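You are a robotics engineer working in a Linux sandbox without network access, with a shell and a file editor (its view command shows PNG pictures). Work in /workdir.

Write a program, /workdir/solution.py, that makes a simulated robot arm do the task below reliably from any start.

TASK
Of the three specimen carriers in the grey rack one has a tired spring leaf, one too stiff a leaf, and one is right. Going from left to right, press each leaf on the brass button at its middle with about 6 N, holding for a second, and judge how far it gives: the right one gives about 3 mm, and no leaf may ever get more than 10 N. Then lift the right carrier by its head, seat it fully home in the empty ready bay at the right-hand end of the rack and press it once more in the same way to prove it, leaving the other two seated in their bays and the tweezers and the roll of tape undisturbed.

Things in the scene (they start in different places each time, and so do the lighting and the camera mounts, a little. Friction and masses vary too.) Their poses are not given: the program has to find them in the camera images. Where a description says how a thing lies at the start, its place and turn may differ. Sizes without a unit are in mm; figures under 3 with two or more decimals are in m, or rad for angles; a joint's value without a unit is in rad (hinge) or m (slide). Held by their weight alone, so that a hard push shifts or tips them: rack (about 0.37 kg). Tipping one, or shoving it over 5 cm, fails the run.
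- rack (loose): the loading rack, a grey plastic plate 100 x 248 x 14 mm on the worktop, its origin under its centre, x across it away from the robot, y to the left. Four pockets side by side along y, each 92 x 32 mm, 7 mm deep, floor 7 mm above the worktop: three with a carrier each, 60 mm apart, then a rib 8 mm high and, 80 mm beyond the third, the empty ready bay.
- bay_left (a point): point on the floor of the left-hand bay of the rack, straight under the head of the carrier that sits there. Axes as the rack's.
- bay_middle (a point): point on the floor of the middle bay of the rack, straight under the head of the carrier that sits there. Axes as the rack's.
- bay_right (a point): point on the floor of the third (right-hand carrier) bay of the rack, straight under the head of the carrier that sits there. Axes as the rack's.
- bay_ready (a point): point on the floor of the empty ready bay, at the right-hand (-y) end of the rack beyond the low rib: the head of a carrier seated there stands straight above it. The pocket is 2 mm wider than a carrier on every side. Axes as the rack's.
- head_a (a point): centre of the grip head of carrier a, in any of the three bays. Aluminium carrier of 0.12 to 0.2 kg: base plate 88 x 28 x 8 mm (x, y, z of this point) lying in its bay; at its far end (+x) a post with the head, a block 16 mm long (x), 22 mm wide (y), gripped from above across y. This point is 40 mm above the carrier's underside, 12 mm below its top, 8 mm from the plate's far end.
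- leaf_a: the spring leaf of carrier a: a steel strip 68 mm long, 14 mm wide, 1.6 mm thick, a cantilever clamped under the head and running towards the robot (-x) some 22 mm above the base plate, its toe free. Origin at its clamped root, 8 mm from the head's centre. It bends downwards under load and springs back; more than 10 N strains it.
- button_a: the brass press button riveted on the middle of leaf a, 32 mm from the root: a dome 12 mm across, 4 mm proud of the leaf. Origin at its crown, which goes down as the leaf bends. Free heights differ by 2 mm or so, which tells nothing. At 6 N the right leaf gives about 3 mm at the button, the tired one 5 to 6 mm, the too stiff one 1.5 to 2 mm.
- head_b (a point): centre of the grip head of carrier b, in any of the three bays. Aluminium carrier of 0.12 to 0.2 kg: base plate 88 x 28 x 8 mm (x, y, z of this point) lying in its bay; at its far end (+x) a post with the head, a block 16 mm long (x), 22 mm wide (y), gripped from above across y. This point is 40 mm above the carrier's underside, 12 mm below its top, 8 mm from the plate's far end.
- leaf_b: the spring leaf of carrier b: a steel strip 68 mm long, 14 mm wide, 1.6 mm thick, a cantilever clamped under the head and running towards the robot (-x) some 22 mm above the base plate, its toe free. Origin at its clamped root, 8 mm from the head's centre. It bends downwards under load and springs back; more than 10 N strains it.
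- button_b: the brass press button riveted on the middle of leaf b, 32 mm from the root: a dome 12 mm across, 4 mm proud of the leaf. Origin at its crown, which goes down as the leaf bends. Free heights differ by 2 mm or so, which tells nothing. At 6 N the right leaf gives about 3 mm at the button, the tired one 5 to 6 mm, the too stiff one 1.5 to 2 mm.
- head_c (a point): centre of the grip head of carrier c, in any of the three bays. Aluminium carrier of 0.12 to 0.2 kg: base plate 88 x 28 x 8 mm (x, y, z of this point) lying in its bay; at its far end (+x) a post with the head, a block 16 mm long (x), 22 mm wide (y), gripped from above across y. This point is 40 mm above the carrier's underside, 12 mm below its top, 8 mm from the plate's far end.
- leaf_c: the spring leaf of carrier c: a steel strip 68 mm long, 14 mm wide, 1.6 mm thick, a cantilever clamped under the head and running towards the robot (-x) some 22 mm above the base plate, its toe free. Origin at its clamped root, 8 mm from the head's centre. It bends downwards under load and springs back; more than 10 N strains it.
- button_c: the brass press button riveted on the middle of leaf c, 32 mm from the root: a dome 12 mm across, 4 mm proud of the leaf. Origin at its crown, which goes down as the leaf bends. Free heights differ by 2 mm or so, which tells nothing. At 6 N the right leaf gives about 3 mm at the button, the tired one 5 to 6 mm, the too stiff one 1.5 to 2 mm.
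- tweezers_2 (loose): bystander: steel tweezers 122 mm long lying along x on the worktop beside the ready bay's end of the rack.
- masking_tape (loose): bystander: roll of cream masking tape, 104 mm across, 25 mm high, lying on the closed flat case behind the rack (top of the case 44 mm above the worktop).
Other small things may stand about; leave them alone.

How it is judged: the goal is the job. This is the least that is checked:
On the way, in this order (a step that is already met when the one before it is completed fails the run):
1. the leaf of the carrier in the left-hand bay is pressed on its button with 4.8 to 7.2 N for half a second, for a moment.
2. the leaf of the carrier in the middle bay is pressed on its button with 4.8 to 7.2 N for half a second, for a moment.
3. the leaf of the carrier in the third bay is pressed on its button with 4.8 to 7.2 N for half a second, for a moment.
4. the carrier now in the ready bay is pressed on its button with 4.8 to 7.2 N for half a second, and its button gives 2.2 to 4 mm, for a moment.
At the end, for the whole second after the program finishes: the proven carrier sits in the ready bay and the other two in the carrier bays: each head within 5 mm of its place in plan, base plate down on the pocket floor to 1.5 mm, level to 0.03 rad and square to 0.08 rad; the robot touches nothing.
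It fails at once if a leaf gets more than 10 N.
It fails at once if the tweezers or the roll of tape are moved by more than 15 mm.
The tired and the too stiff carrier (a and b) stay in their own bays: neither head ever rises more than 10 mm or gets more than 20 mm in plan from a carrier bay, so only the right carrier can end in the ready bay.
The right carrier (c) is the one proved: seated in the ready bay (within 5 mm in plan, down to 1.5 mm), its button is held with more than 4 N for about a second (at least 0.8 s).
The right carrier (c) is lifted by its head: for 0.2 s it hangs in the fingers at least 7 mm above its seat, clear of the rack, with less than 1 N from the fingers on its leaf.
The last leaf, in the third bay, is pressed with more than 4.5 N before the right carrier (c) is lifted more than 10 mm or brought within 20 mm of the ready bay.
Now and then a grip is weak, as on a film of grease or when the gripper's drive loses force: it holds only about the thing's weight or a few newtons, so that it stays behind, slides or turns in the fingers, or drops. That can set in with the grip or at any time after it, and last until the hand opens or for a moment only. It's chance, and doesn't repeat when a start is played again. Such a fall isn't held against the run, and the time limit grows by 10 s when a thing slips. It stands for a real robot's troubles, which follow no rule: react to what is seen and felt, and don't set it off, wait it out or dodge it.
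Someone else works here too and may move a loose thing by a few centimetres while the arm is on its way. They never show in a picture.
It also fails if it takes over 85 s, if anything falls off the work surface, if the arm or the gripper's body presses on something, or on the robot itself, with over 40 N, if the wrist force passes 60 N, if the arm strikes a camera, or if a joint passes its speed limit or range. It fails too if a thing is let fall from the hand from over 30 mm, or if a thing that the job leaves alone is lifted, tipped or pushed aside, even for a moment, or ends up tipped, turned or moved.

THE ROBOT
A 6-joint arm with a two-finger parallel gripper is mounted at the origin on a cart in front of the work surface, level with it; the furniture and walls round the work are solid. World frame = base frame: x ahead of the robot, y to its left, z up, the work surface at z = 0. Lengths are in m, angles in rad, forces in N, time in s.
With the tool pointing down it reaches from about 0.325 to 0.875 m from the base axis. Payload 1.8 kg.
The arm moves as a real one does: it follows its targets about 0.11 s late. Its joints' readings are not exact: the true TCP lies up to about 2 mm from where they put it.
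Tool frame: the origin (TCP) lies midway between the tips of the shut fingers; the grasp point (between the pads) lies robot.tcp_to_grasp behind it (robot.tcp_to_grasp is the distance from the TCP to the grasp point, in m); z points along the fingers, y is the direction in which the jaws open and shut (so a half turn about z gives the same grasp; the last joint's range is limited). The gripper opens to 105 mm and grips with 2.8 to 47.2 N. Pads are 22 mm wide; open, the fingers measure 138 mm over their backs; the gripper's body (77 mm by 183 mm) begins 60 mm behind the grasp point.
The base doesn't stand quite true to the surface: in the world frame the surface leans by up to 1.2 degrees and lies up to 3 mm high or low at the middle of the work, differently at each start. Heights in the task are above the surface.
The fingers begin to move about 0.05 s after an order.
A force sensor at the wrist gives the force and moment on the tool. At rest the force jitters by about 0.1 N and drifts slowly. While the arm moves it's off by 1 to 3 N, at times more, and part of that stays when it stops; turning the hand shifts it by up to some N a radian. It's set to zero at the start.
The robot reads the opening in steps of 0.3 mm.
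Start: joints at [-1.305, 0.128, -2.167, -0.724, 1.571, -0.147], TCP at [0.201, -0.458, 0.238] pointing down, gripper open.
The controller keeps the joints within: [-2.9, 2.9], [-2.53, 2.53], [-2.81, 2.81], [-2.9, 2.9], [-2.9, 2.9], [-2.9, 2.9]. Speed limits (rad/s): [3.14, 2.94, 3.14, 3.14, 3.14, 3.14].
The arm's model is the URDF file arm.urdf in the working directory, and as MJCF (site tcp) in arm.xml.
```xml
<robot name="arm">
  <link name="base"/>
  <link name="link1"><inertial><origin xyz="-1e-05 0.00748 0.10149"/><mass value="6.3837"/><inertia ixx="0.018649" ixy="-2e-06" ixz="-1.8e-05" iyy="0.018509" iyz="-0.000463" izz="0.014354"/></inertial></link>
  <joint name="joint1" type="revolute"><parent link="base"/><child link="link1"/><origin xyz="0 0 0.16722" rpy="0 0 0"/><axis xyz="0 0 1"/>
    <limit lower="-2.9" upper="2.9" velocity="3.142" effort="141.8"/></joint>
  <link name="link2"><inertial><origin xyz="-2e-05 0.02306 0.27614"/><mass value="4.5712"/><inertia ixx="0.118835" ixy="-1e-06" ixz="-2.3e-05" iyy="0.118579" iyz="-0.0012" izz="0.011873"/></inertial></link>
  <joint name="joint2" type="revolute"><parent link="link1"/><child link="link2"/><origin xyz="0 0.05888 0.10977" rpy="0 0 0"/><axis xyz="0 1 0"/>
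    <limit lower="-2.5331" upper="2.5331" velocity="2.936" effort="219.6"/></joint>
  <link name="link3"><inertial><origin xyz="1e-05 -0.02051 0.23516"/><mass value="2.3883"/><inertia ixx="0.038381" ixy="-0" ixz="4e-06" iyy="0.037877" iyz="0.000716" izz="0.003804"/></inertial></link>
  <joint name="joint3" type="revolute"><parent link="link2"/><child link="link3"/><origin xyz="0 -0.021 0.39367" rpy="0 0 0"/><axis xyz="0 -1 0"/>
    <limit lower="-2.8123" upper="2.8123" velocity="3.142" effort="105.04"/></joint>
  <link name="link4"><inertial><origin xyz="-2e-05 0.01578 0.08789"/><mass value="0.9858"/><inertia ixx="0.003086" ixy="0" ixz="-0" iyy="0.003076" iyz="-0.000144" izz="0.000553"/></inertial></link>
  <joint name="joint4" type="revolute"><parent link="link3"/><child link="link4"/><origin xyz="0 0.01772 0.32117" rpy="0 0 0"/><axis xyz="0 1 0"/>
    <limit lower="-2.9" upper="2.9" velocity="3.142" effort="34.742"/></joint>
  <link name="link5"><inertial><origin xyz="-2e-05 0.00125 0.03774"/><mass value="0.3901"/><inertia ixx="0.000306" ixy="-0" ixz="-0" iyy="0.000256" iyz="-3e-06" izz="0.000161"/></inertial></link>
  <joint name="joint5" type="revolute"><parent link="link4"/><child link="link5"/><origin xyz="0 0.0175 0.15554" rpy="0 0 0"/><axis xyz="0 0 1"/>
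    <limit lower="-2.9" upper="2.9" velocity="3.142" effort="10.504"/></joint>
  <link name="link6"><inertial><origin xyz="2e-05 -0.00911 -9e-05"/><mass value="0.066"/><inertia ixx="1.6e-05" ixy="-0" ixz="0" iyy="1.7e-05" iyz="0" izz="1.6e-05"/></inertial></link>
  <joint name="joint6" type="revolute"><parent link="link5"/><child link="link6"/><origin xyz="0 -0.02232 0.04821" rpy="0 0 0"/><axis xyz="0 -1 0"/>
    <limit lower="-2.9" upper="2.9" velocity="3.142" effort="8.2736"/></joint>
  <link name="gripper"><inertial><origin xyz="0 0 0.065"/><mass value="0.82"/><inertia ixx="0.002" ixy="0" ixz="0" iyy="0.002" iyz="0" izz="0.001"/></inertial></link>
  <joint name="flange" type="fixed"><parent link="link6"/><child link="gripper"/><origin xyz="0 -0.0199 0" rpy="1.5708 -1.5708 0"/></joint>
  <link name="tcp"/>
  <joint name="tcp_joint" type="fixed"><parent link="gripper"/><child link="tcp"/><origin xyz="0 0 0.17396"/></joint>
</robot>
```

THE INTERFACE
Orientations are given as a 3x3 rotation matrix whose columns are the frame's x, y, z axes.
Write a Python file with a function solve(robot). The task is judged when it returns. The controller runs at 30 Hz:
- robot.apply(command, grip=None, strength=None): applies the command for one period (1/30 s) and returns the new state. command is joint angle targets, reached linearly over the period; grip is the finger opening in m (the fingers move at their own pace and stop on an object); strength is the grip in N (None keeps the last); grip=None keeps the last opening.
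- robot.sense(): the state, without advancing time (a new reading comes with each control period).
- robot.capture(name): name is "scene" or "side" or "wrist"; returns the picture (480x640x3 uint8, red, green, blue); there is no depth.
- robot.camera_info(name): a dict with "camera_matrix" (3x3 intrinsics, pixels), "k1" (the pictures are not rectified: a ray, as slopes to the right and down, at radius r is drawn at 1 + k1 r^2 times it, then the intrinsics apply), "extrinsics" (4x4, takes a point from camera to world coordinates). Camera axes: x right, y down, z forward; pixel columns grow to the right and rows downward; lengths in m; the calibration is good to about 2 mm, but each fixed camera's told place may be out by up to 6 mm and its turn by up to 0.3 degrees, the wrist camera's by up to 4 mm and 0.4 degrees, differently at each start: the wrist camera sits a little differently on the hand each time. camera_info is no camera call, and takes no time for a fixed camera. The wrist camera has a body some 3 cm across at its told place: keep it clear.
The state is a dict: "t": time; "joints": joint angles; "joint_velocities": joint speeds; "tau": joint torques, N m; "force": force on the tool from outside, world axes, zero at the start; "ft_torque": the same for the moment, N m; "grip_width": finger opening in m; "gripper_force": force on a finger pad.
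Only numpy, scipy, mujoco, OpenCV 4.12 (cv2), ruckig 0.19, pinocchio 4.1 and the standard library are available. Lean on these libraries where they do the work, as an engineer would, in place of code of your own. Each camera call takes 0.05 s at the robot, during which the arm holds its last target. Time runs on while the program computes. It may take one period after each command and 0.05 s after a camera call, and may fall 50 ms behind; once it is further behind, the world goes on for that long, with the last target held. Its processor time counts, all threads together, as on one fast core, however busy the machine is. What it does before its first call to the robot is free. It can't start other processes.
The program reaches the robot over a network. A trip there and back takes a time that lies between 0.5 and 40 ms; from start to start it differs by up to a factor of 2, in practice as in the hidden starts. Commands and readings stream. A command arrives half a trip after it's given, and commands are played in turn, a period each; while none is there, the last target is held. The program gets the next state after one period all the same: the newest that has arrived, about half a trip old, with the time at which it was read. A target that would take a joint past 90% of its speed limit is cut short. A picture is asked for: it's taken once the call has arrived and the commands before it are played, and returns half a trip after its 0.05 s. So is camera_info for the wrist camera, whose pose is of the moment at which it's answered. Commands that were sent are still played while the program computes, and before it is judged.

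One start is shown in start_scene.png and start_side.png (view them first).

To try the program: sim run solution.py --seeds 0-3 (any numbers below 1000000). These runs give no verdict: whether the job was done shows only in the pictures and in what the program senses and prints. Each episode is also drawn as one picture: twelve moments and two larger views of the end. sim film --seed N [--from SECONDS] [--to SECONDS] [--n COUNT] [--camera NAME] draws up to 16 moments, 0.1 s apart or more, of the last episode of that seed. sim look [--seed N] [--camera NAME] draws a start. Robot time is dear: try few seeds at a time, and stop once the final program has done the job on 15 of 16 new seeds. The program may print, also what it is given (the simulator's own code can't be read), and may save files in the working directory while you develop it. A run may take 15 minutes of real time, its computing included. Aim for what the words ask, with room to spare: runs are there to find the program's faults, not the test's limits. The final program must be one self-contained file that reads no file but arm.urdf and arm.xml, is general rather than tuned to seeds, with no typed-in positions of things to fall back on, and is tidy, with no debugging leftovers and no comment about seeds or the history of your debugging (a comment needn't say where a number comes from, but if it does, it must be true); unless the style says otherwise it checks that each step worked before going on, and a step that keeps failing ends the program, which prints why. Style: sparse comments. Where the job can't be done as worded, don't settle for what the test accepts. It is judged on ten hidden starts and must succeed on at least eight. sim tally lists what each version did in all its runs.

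View /workdir/start_scene.png

View /workdir/start_side.png

```bash
cd /workdir; ls -la; cat arm.xml; sim --help; nproc; python3 -V
```

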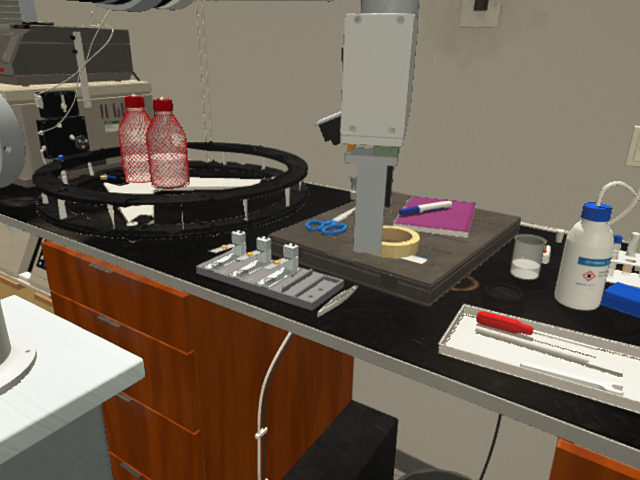

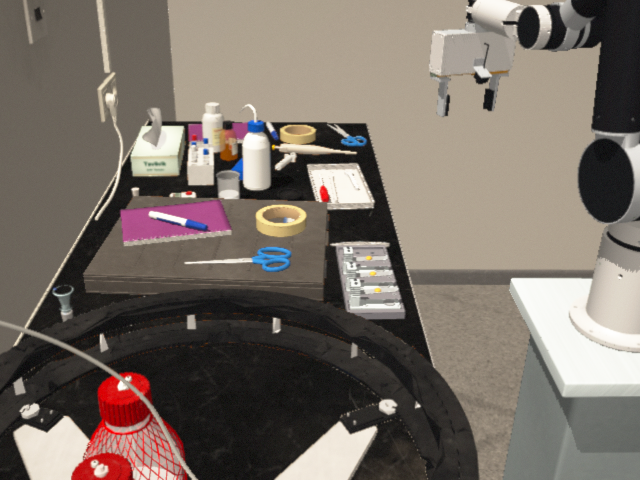

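```text
total 880
drwxr-xr-x  3 agent agent   4096 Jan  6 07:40 .
drwxr-xr-x 23 root  root    4096 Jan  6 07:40 ..
-rw-r--r--  1 agent agent   3051 Jan  1  1970 arm.urdf
-rw-r--r--  1 agent agent   2089 Jan  1  1970 arm.xml
drwxr-xr-x  2 agent agent   4096 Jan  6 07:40 pics
-rw-r--r--  1 agent agent 410134 Jan  1  1970 start_scene.png
-rw-r--r--  1 agent agent 465758 Jan  1  1970 start_side.png
<mujoco model="arm">
  <compiler angle="radian" eulerseq="XYZ"/>
  <worldbody>
    <body name="link1" pos="0 0 0.16722" euler="0 0 0">
      <joint name="joint1" axis="0 0 1" range="-2.9 2.9" armature="4.06"/>
      <inertial pos="-1e-05 0.00748 0.10149" mass="6.3837" fullinertia="0.018649 0.018509 0.014354 -2e-06 -1.8e-05 -0.000463"/>
      <body name="link2" pos="0 0.05888 0.10977" euler="0 0 0">
        <joint name="joint2" axis="0 1 0" range="-2.5331 2.5331" armature="10.9"/>
        <inertial pos="-2e-05 0.02306 0.27614" mass="4.5712" fullinertia="0.118835 0.118579 0.011873 -1e-06 -2.3e-05 -0.0012"/>
        <body name="link3" pos="0 -0.021 0.39367" euler="0 0 0">
          <joint name="joint3" axis="0 -1 0" range="-2.8123 2.8123" armature="1.44"/>
          <inertial pos="1e-05 -0.02051 0.23516" mass="2.3883" fullinertia="0.038381 0.037877 0.003804 -0 4e-06 0.000716"/>
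          <body name="link4" pos="0 0.01772 0.32117" euler="0 0 0">
            <joint name="joint4" axis="0 1 0" range="-2.9 2.9" armature="0.226"/>
            <inertial pos="-2e-05 0.01578 0.08789" mass="0.9858" fullinertia="0.003086 0.003076 0.000553 0 -0 -0.000144"/>
            <body name="link5" pos="0 0.0175 0.15554" euler="0 0 0">
              <joint name="joint5" axis="0 0 1" range="-2.9 2.9" armature="0.0666"/>
              <inertial pos="-2e-05 0.00125 0.03774" mass="0.3901" fullinertia="0.000306 0.000256 0.000161 -0 -0 -3e-06"/>
              <body name="link6" pos="0 -0.02232 0.04821" euler="0 0 0">
                <joint name="joint6" axis="0 -1 0" range="-2.9 2.9" armature="0.0197"/>
                <inertial pos="2e-05 -0.00911 -9e-05" mass="0.066" fullinertia="1.6e-05 1.7e-05 1.6e-05 -0 0 0"/>
                <body name="gripper" pos="0 -0.0199 0" euler="1.5708 -1.5708 0">
                  <inertial pos="0 0 0.065" mass="0.82" diaginertia="0.002 0.002 0.001"/>
                  <site name="tcp" pos="0 0 0.17396"/>
                </body>
              </body>
            </body>
          </body>
        </body>
      </body>
    </body>
  </worldbody>
</mujoco>usage: sim [-h] {run,look,film,tally} ...

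positional arguments:
  {run,look,film,tally}

options:
  -h, --help            show this help message and exit
4
Python 3.13.15
```

```bash
cd /workdir; for c in run look film tally; do sim $c --help; done; ls pics; for s in 1 2 3 4 5 6; do sim look --seed $s --camera side; sim look --seed $s --camera scene; done; sim look --seed 1 --camera wrist; ls pics
```

```text
usage: sim run [-h] [--seeds SEEDS] [--film] program

positional arguments:
  program

options:
  -h, --help     show this help message and exit
  --seeds SEEDS
  --film
usage: sim look [-h] [--seed SEED] [--camera CAMERA]

options:
  -h, --help       show this help message and exit
  --seed SEED
  --camera CAMERA
usage: sim film [-h] [--seed SEED] [--from START] [--to STOP] [--n N]
                [--camera CAMERA]

options:
  -h, --help       show this help message and exit
  --seed SEED
  --from START
  --to STOP
  --n N
  --camera CAMERA
usage: sim tally [-h] [program]

positional arguments:
  program

options:
  -h, --help  show this help message and exit
picture: /workdir/pics/look_1.png
picture: /workdir/pics/look_2.png
picture: /workdir/pics/look_3.png
picture: /workdir/pics/look_4.png
picture: /workdir/pics/look_5.png
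picture: /workdir/pics/look_6.png
picture: /workdir/pics/look_7.png
picture: /workdir/pics/look_8.png
picture: /workdir/pics/look_9.png
picture: /workdir/pics/look_10.png
picture: /workdir/pics/look_11.png
picture: /workdir/pics/look_12.png
picture: /workdir/pics/look_13.png
look_1.png
look_10.png
look_11.png
look_12.png
look_13.png
look_2.png
look_3.png
look_4.png
look_5.png
look_6.png
look_7.png
look_8.png
look_9.png
```

```bash
cd /workdir; python3 -c "
import cv2,numpy as np
I=[cv2.imread(f'pics/look_{i}.png') for i in range(1,14)]
print([i.shape for i in I])
cv2.imwrite('/tmp/a.png',np.vstack([np.hstack(I[0:6:2]),np.hstack(I[6:12:2])]))
cv2.imwrite('/tmp/b.png',np.vstack([np.hstack(I[1:6:2]),np.hstack(I[7:12:2])]))
"
```

View /tmp/a.png

View /tmp/b.png

View /workdir/pics/look_13.png

```text
[(480, 640, 3), (480, 640, 3), (480, 640, 3), (480, 640, 3), (480, 640, 3), (480, 640, 3), (480, 640, 3), (480, 640, 3), (480, 640, 3), (480, 640, 3), (480, 640, 3), (480, 640, 3), (480, 640, 3)]
```

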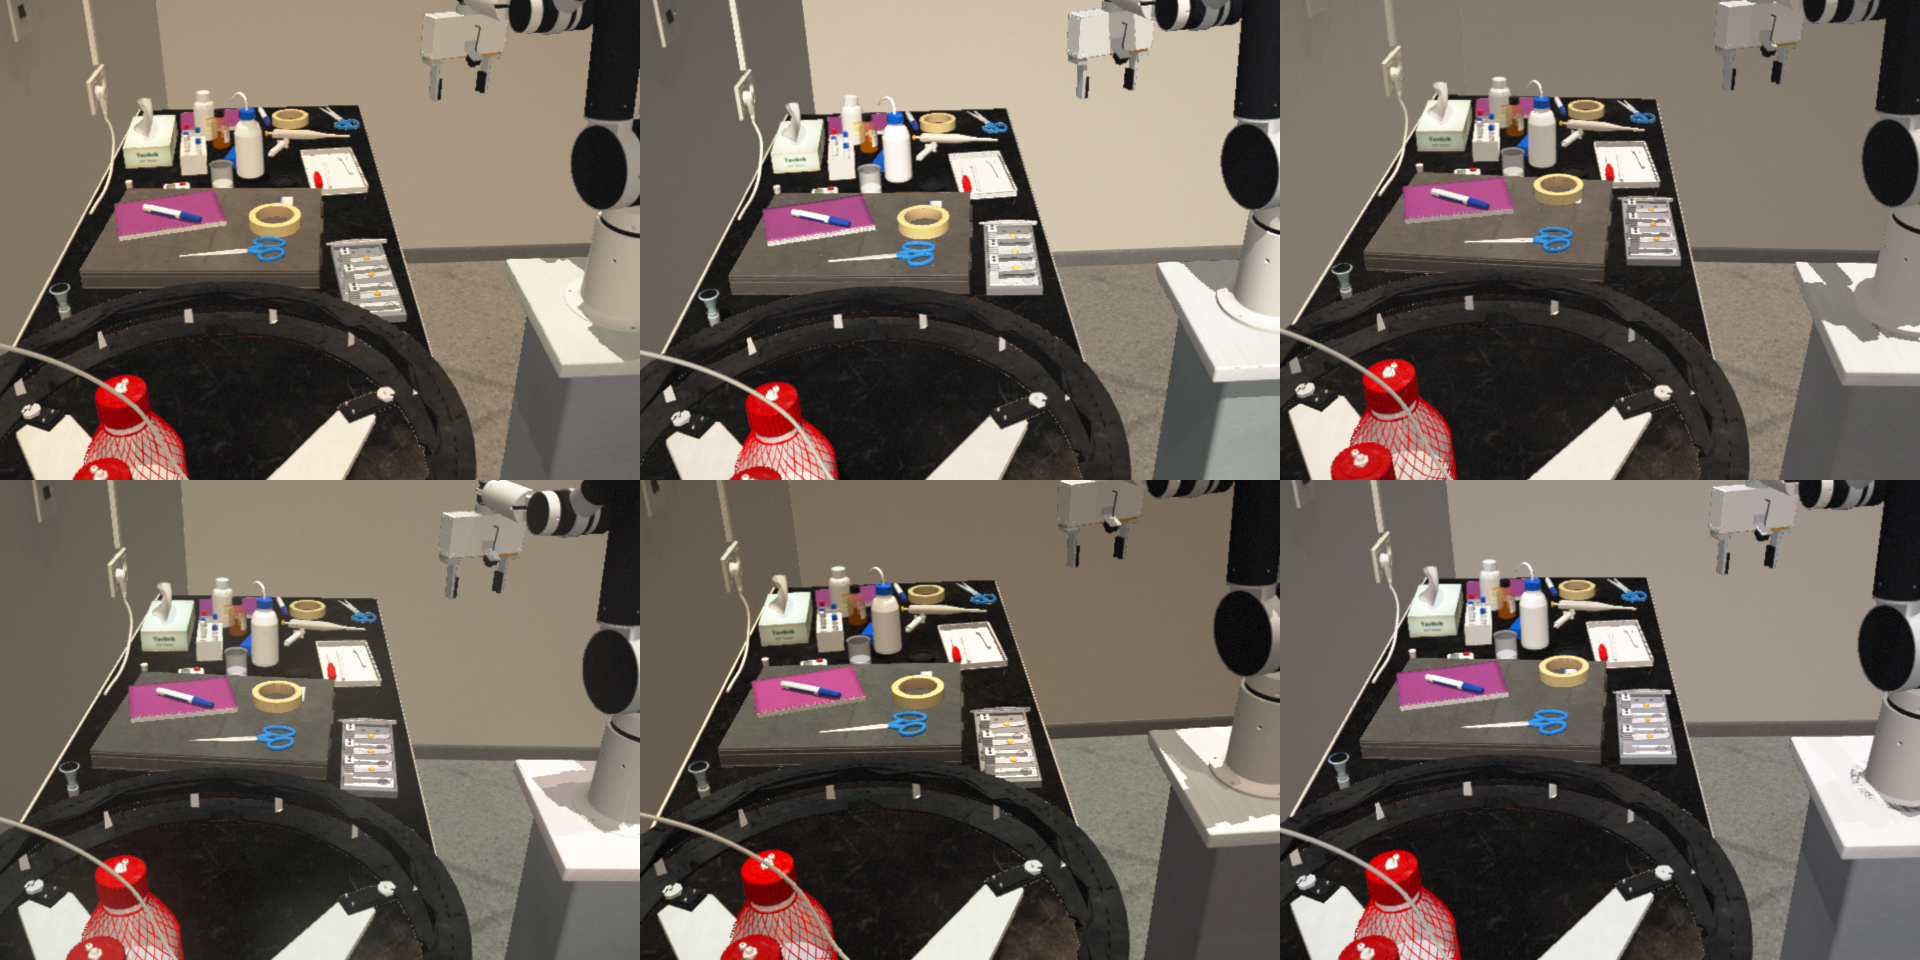

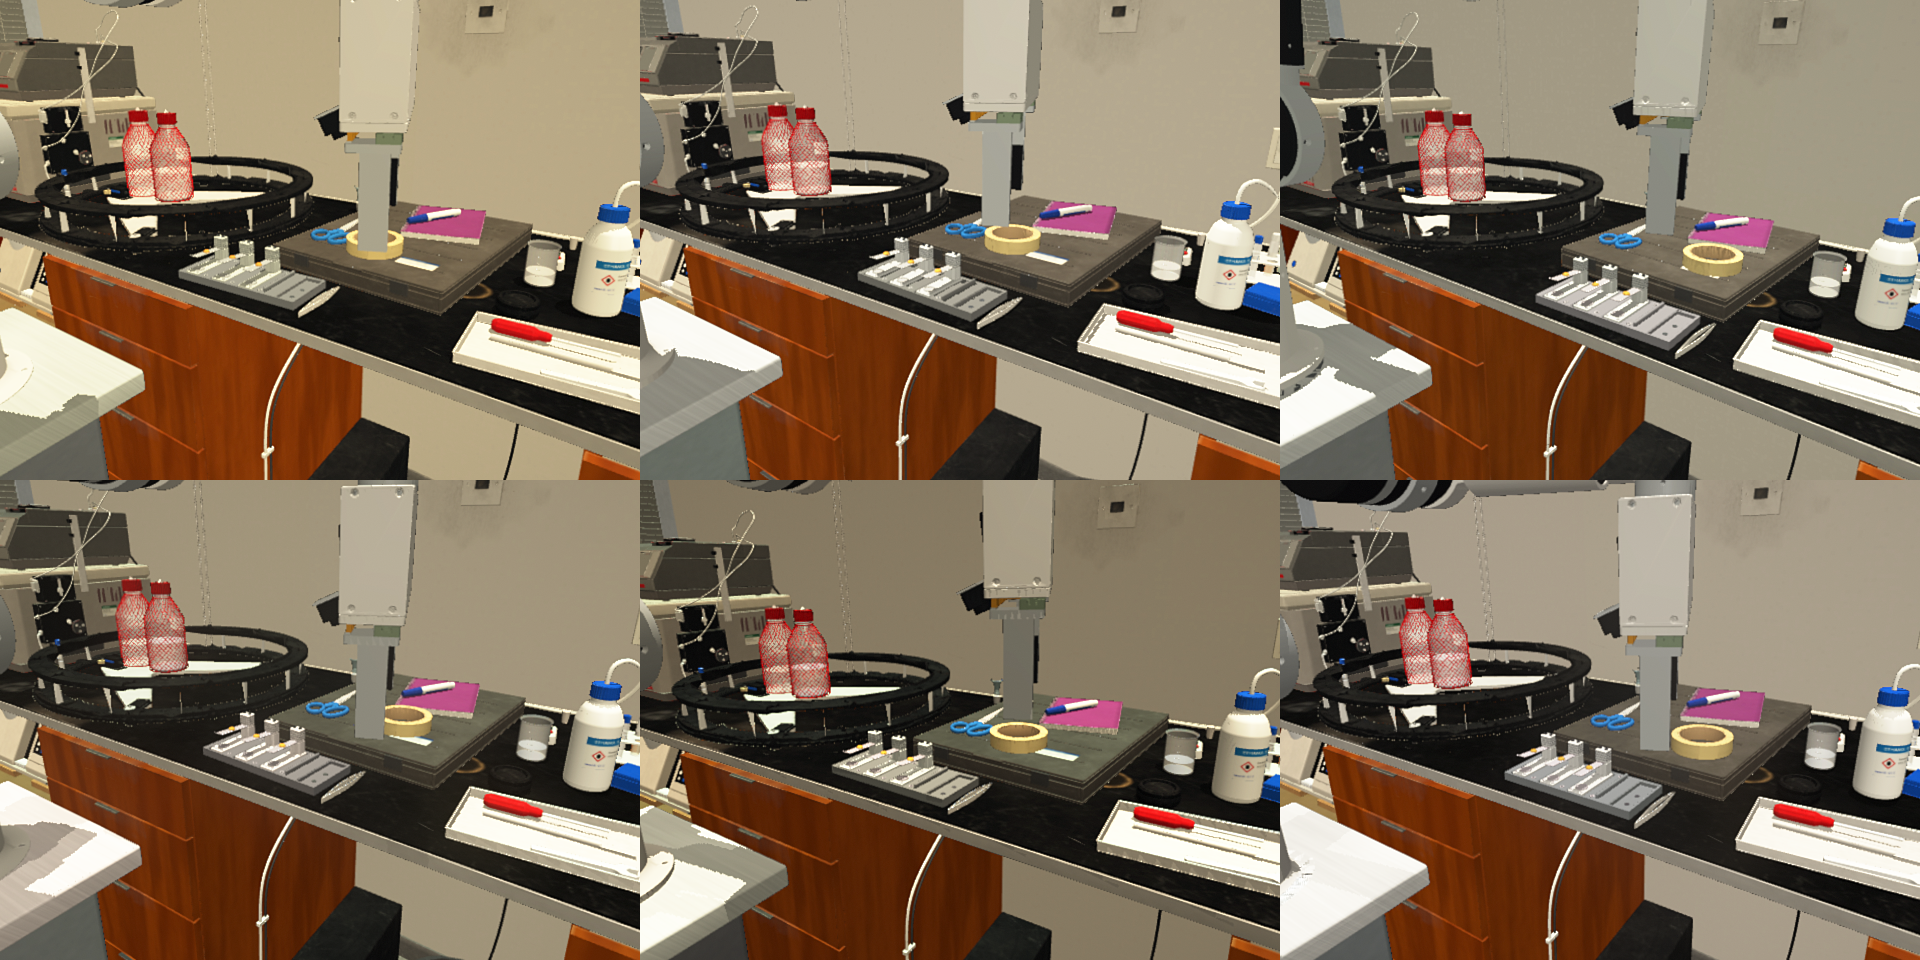

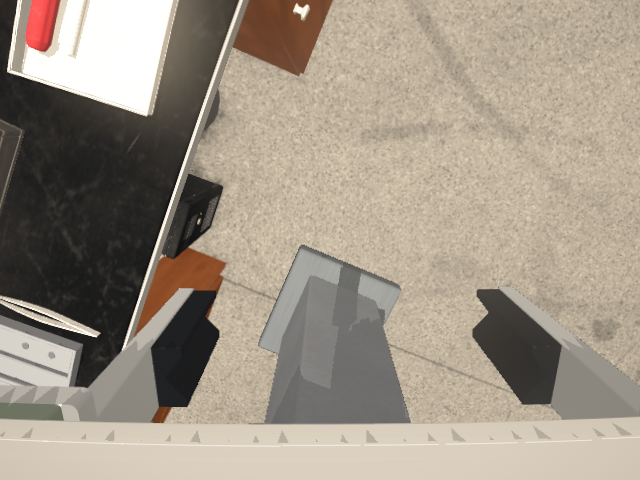

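```bash
cd /workdir; mkdir -p dev; cat > dev/p0.py <<'E'
import numpy as np, mujoco, pickle
np.set_printoptions(precision=4,suppress=True)
def solve(robot):
    m=mujoco.MjModel.from_xml_path('arm.xml'); d=mujoco.MjData(m)
    s=robot.sense(); print(s, robot.tcp_to_grasp, [a for a in dir(robot) if a[0]!='_'])
    d.qpos[:]=s['joints']; mujoco.mj_kinematics(m,d)
    T=np.eye(4); T[:3,:3]=d.site_xmat[0].reshape(3,3); T[:3,3]=d.site_xpos[0]; print(T)
    o={}
    for n in ['scene','side','wrist']:
        c=robot.camera_info(n); print(n,c); o[n]=(c,robot.capture(n))
    print(np.linalg.inv(T)@np.array(c['extrinsics']))
    pickle.dump(o,open('dev/p0.pkl','wb'))
    for i in range(40):
        s=robot.apply(d.qpos.copy(),grip=0.0)
        print(round(s['t'],3),s['grip_width'],s['force'],s['gripper_force'])
E
sim run dev/p0.py --seeds 1; ls dev
```

```text
seed 1: ran (2.82 s)
  peaks (forces smoothed over 0.04 s; joint_speed as a share of its limit): {'wrist_N': 0.01, 'joint_speed': 0.0}
  printed:
    {'t': 0.0, 'joints': array([-1.3047,  0.1288, -2.1679, -0.7237,  1.5708, -0.1467]), 'joint_velocities': array([-0.0002, -0.0002, -0.    ,  0.0005,  0.0003,  0.001 ]), 'tau': array([  0.2764, -16.6229,  19.2284,  -3.3035,   0.0329,   0.016 ]), 'force': array([0., 0., 0.]), 'ft_torque': array([0.0103, 0.0069, 0.0039]), 'gripper_force': 0.0, 'grip_width': 0.10535} 0.0115 ['MotionError', 'apply', 'camera_info', 'capture', 'sense', 'tcp_to_grasp']
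    [[ 0.4012 -0.916  -0.0006  0.2004]
     [-0.916  -0.4012  0.0021 -0.4574]
     [-0.0021 -0.0003 -1.      0.2376]
     [ 0.      0.      0.      1.    ]]
    scene {'camera_matrix': array([[512.9833,   0.    , 314.7586],
           [  0.    , 512.9833, 244.0507],
           [  0.    ,   0.    ,   1.    ]]), 'k1': 0.04626730791966507, 'extrinsics': array([[ 0.5727, -0.287 ,  0.7679, -0.178 ],
           [-0.8197, -0.1859,  0.5418, -0.6586],
           [-0.0128, -0.9397, -0.3417,  0.3716],
           [ 0.    ,  0.    ,  0.    ,  1.    ]])}
    side {'camera_matrix': array([[710.1563,   0.    , 320.8857],
           [  0.    , 710.1563, 235.5546],
           [  0.    ,   0.    ,   1.    ]]), 'k1': -0.025642631641594766, 'extrinsics': array([[-0.9987,  0.0158, -0.0487,  0.5719],
           [ 0.0503,  0.4821, -0.8747,  1.0035],
           [ 0.0096, -0.876 , -0.4823,  0.705 ],
           [ 0.    ,  0.    ,  0.    ,  1.    ]])}
    wrist {'camera_matrix': array([[409.7481,   0.    , 316.4877],
           [  0.    , 409.7481, 238.137 ],
           [  0.    ,   0.    ,   1.    ]]), 'k1': -0.05106996033252719, 'extrinsics': array([[-0.9157, -0.3875, -0.1067,  0.2425],
           [-0.402 ,  0.8831,  0.242 , -0.517 ],
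           [ 0.0005,  0.2645, -0.9644,  0.391 ],
           [ 0.    ,  0.    ,  0.    ,  1.    ]])}
    [[ 0.0009 -0.9649 -0.2624  0.0711]
     [ 1.      0.0007  0.001  -0.0147]
     [-0.0008 -0.2624  0.9649 -0.1536]
     [ 0.      0.      0.      1.    ]]
    0.208 0.10535 [-0.0841  0.0144 -0.0257] 0.0
    0.242 0.105 [0.011  0.0791 0.0695] 0.0
    0.275 0.1022 [-0.0753 -0.0726 -0.2009] 0.0
    0.308 0.09765 [ 0.0317  0.1298 -0.0563] 0.0
    0.342 0.09204999999999999 [ 0.1336 -0.1109  0.1381] 0.0
    0.375 0.0861 [-0.077  -0.0128 -0.0711] 0.0
    0.408 0.08015 [0.012  0.0054 0.0575] 0.0
    0.442 0.07385 [-0.0306 -0.1093 -0.0325] 0.0
    0.475 0.06755 [ 0.0022 -0.0156 -0.0558] 0.0
    0.508 0.06125 [0.0896 0.1815 0.1394] 0.0
    0.542 0.0546 [ 0.0942  0.1649 -0.0286] 0.0
    0.575 0.0483 [ 0.0496 -0.0678  0.132 ] 0.0
    0.608 0.042 [ 0.0099  0.0438 -0.2275] 0.0
    0.642 0.0357 [-0.0012  0.0803  0.0845] 0.0
    0.675 0.0294 [-0.1417  0.0235 -0.0539] 0.0
    0.708 0.0231 [-0.0109  0.0313 -0.092 ] 0.0
    0.742 0.01645 [ 0.0436 -0.1157  0.1504] 0.0
    0.775 0.01015 [-0.0212  0.0284 -0.1405] 0.0
    0.808 0.00525 [0.0434 0.0163 0.0845] 0.0
    0.842 0.00245 [ 0.1142 -0.0051  0.1365] 0.0
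    0.875 0.0014 [-0.1161 -0.0479  0.0118] 0.0
    0.908 0.0007 [ 0.0648  0.0801 -0.1247] 0.0
    0.942 0.00035 [0.0386 0.1386 0.0231] 0.0
    0.975 0.00035 [-0.0087 -0.0641 -0.1302] 0.0
    1.008 0.00035 [-0.041  -0.0248  0.0191] 0.0
    1.042 0.00035 [-0.0584 -0.1113 -0.0555] 0.0
    1.075 0.00035 [0.0708 0.135  0.0495] 0.0
    1.108 0.00035 [-0.1408  0.1535  0.0879] 0.0
    1.142 0.00035 [-0.1391 -0.0476 -0.1282] 0.0
    1.175 0.00035 [-0.081   0.1947  0.0131] 0.0
    1.208 0.00035 [ 0.0672  0.0049 -0.1475] 0.0
    1.242 0.00035 [ 0.0482 -0.0056  0.0631] 0.0
    1.275 0.00035 [-0.0246 -0.0052  0.078 ] 0.0
    1.308 0.00035 [0.1036 0.0394 0.14  ] 0.0
    1.342 0.00035 [ 0.0103 -0.0106  0.1309] 0.0
    1.375 0.00035 [-0.0656  0.1046  0.0361] 0.0
    1.408 0.00035 [-0.0075  0.0663 -0.0036] 0.0
    1.442 0.00035 [-0.041   0.019   0.0878] 0.0
    1.475 0.00035 [0.1417 0.0825 0.091 ] 0.0
    1.508 0.00035 [-0.0097  0.07    0.1797] 0.0
seed 1 drawn, picture: /workdir/pics/film_1_1.png
1 run
p0.pkl
p0.py
```

```bash
cd /workdir; cat > dev/lib.py <<'E'
import numpy as np, mujoco, pickle, cv2
from scipy.spatial.transform import Rotation as Rot
np.set_printoptions(precision=4,suppress=True,linewidth=160)
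m=mujoco.MjModel.from_xml_path('arm.xml'); d=mujoco.MjData(m)
def fk(q):
    d.qpos[:]=q; mujoco.mj_kinematics(m,d)
    T=np.eye(4); T[:3,:3]=d.site_xmat[0].reshape(3,3); T[:3,3]=d.site_xpos[0]; return T
def ik(p,R,q):
    q=np.array(q,float); J=np.zeros((6,6))
    for _ in range(50):
        T=fk(q); e=np.r_[p-T[:3,3],Rot.from_matrix(R@T[:3,:3].T).as_rotvec()]
        if abs(e).max()<1e-7: break
        mujoco.mj_comPos(m,d); mujoco.mj_jacSite(m,d,J[:3],J[3:],0)
        dq=np.linalg.solve(J,e); q+=dq*min(1,0.3/abs(dq).max())
    return q
def down(y): return np.array([[np.cos(y),np.sin(y),0],[np.sin(y),-np.cos(y),0],[0,0,-1]])
def ray(c,uv):
    r=cv2.undistortPoints(np.array([[uv]],float),np.array(c['camera_matrix']),np.array([c['k1'],0,0,0]))[0,0]
    E=np.array(c['extrinsics']); return E[:3,3],E[:3,:3]@np.r_[r,1]
def onz(c,uv,z):
    o,r=ray(c,uv); return o+r*(z-o[2])/r[2]
E
python3 -c "
exec(open('dev/lib.py').read())
o=pickle.load(open('dev/p0.pkl','rb'))
for uv in [(371,274),(378,294),(365,257),(406,315),(352,318)]: print(onz(o['side'][0],uv,0.03))
cv2.imwrite('/tmp/a.png',np.hstack([cv2.resize(o['side'][1][220:340,300:440,::-1],None,fx=6,fy=6),cv2.resize(o['scene'][1][210:330,170:340,::-1],None,fx=6,fy=6)]))
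"
```

View /tmp/a.png

```text
[ 0.421  -0.0746  0.03  ]
[ 0.4162 -0.0096  0.03  ]
[ 0.4255 -0.1348  0.03  ]
[0.3777 0.0541 0.03  ]
[0.4672 0.0592 0.03  ]
```

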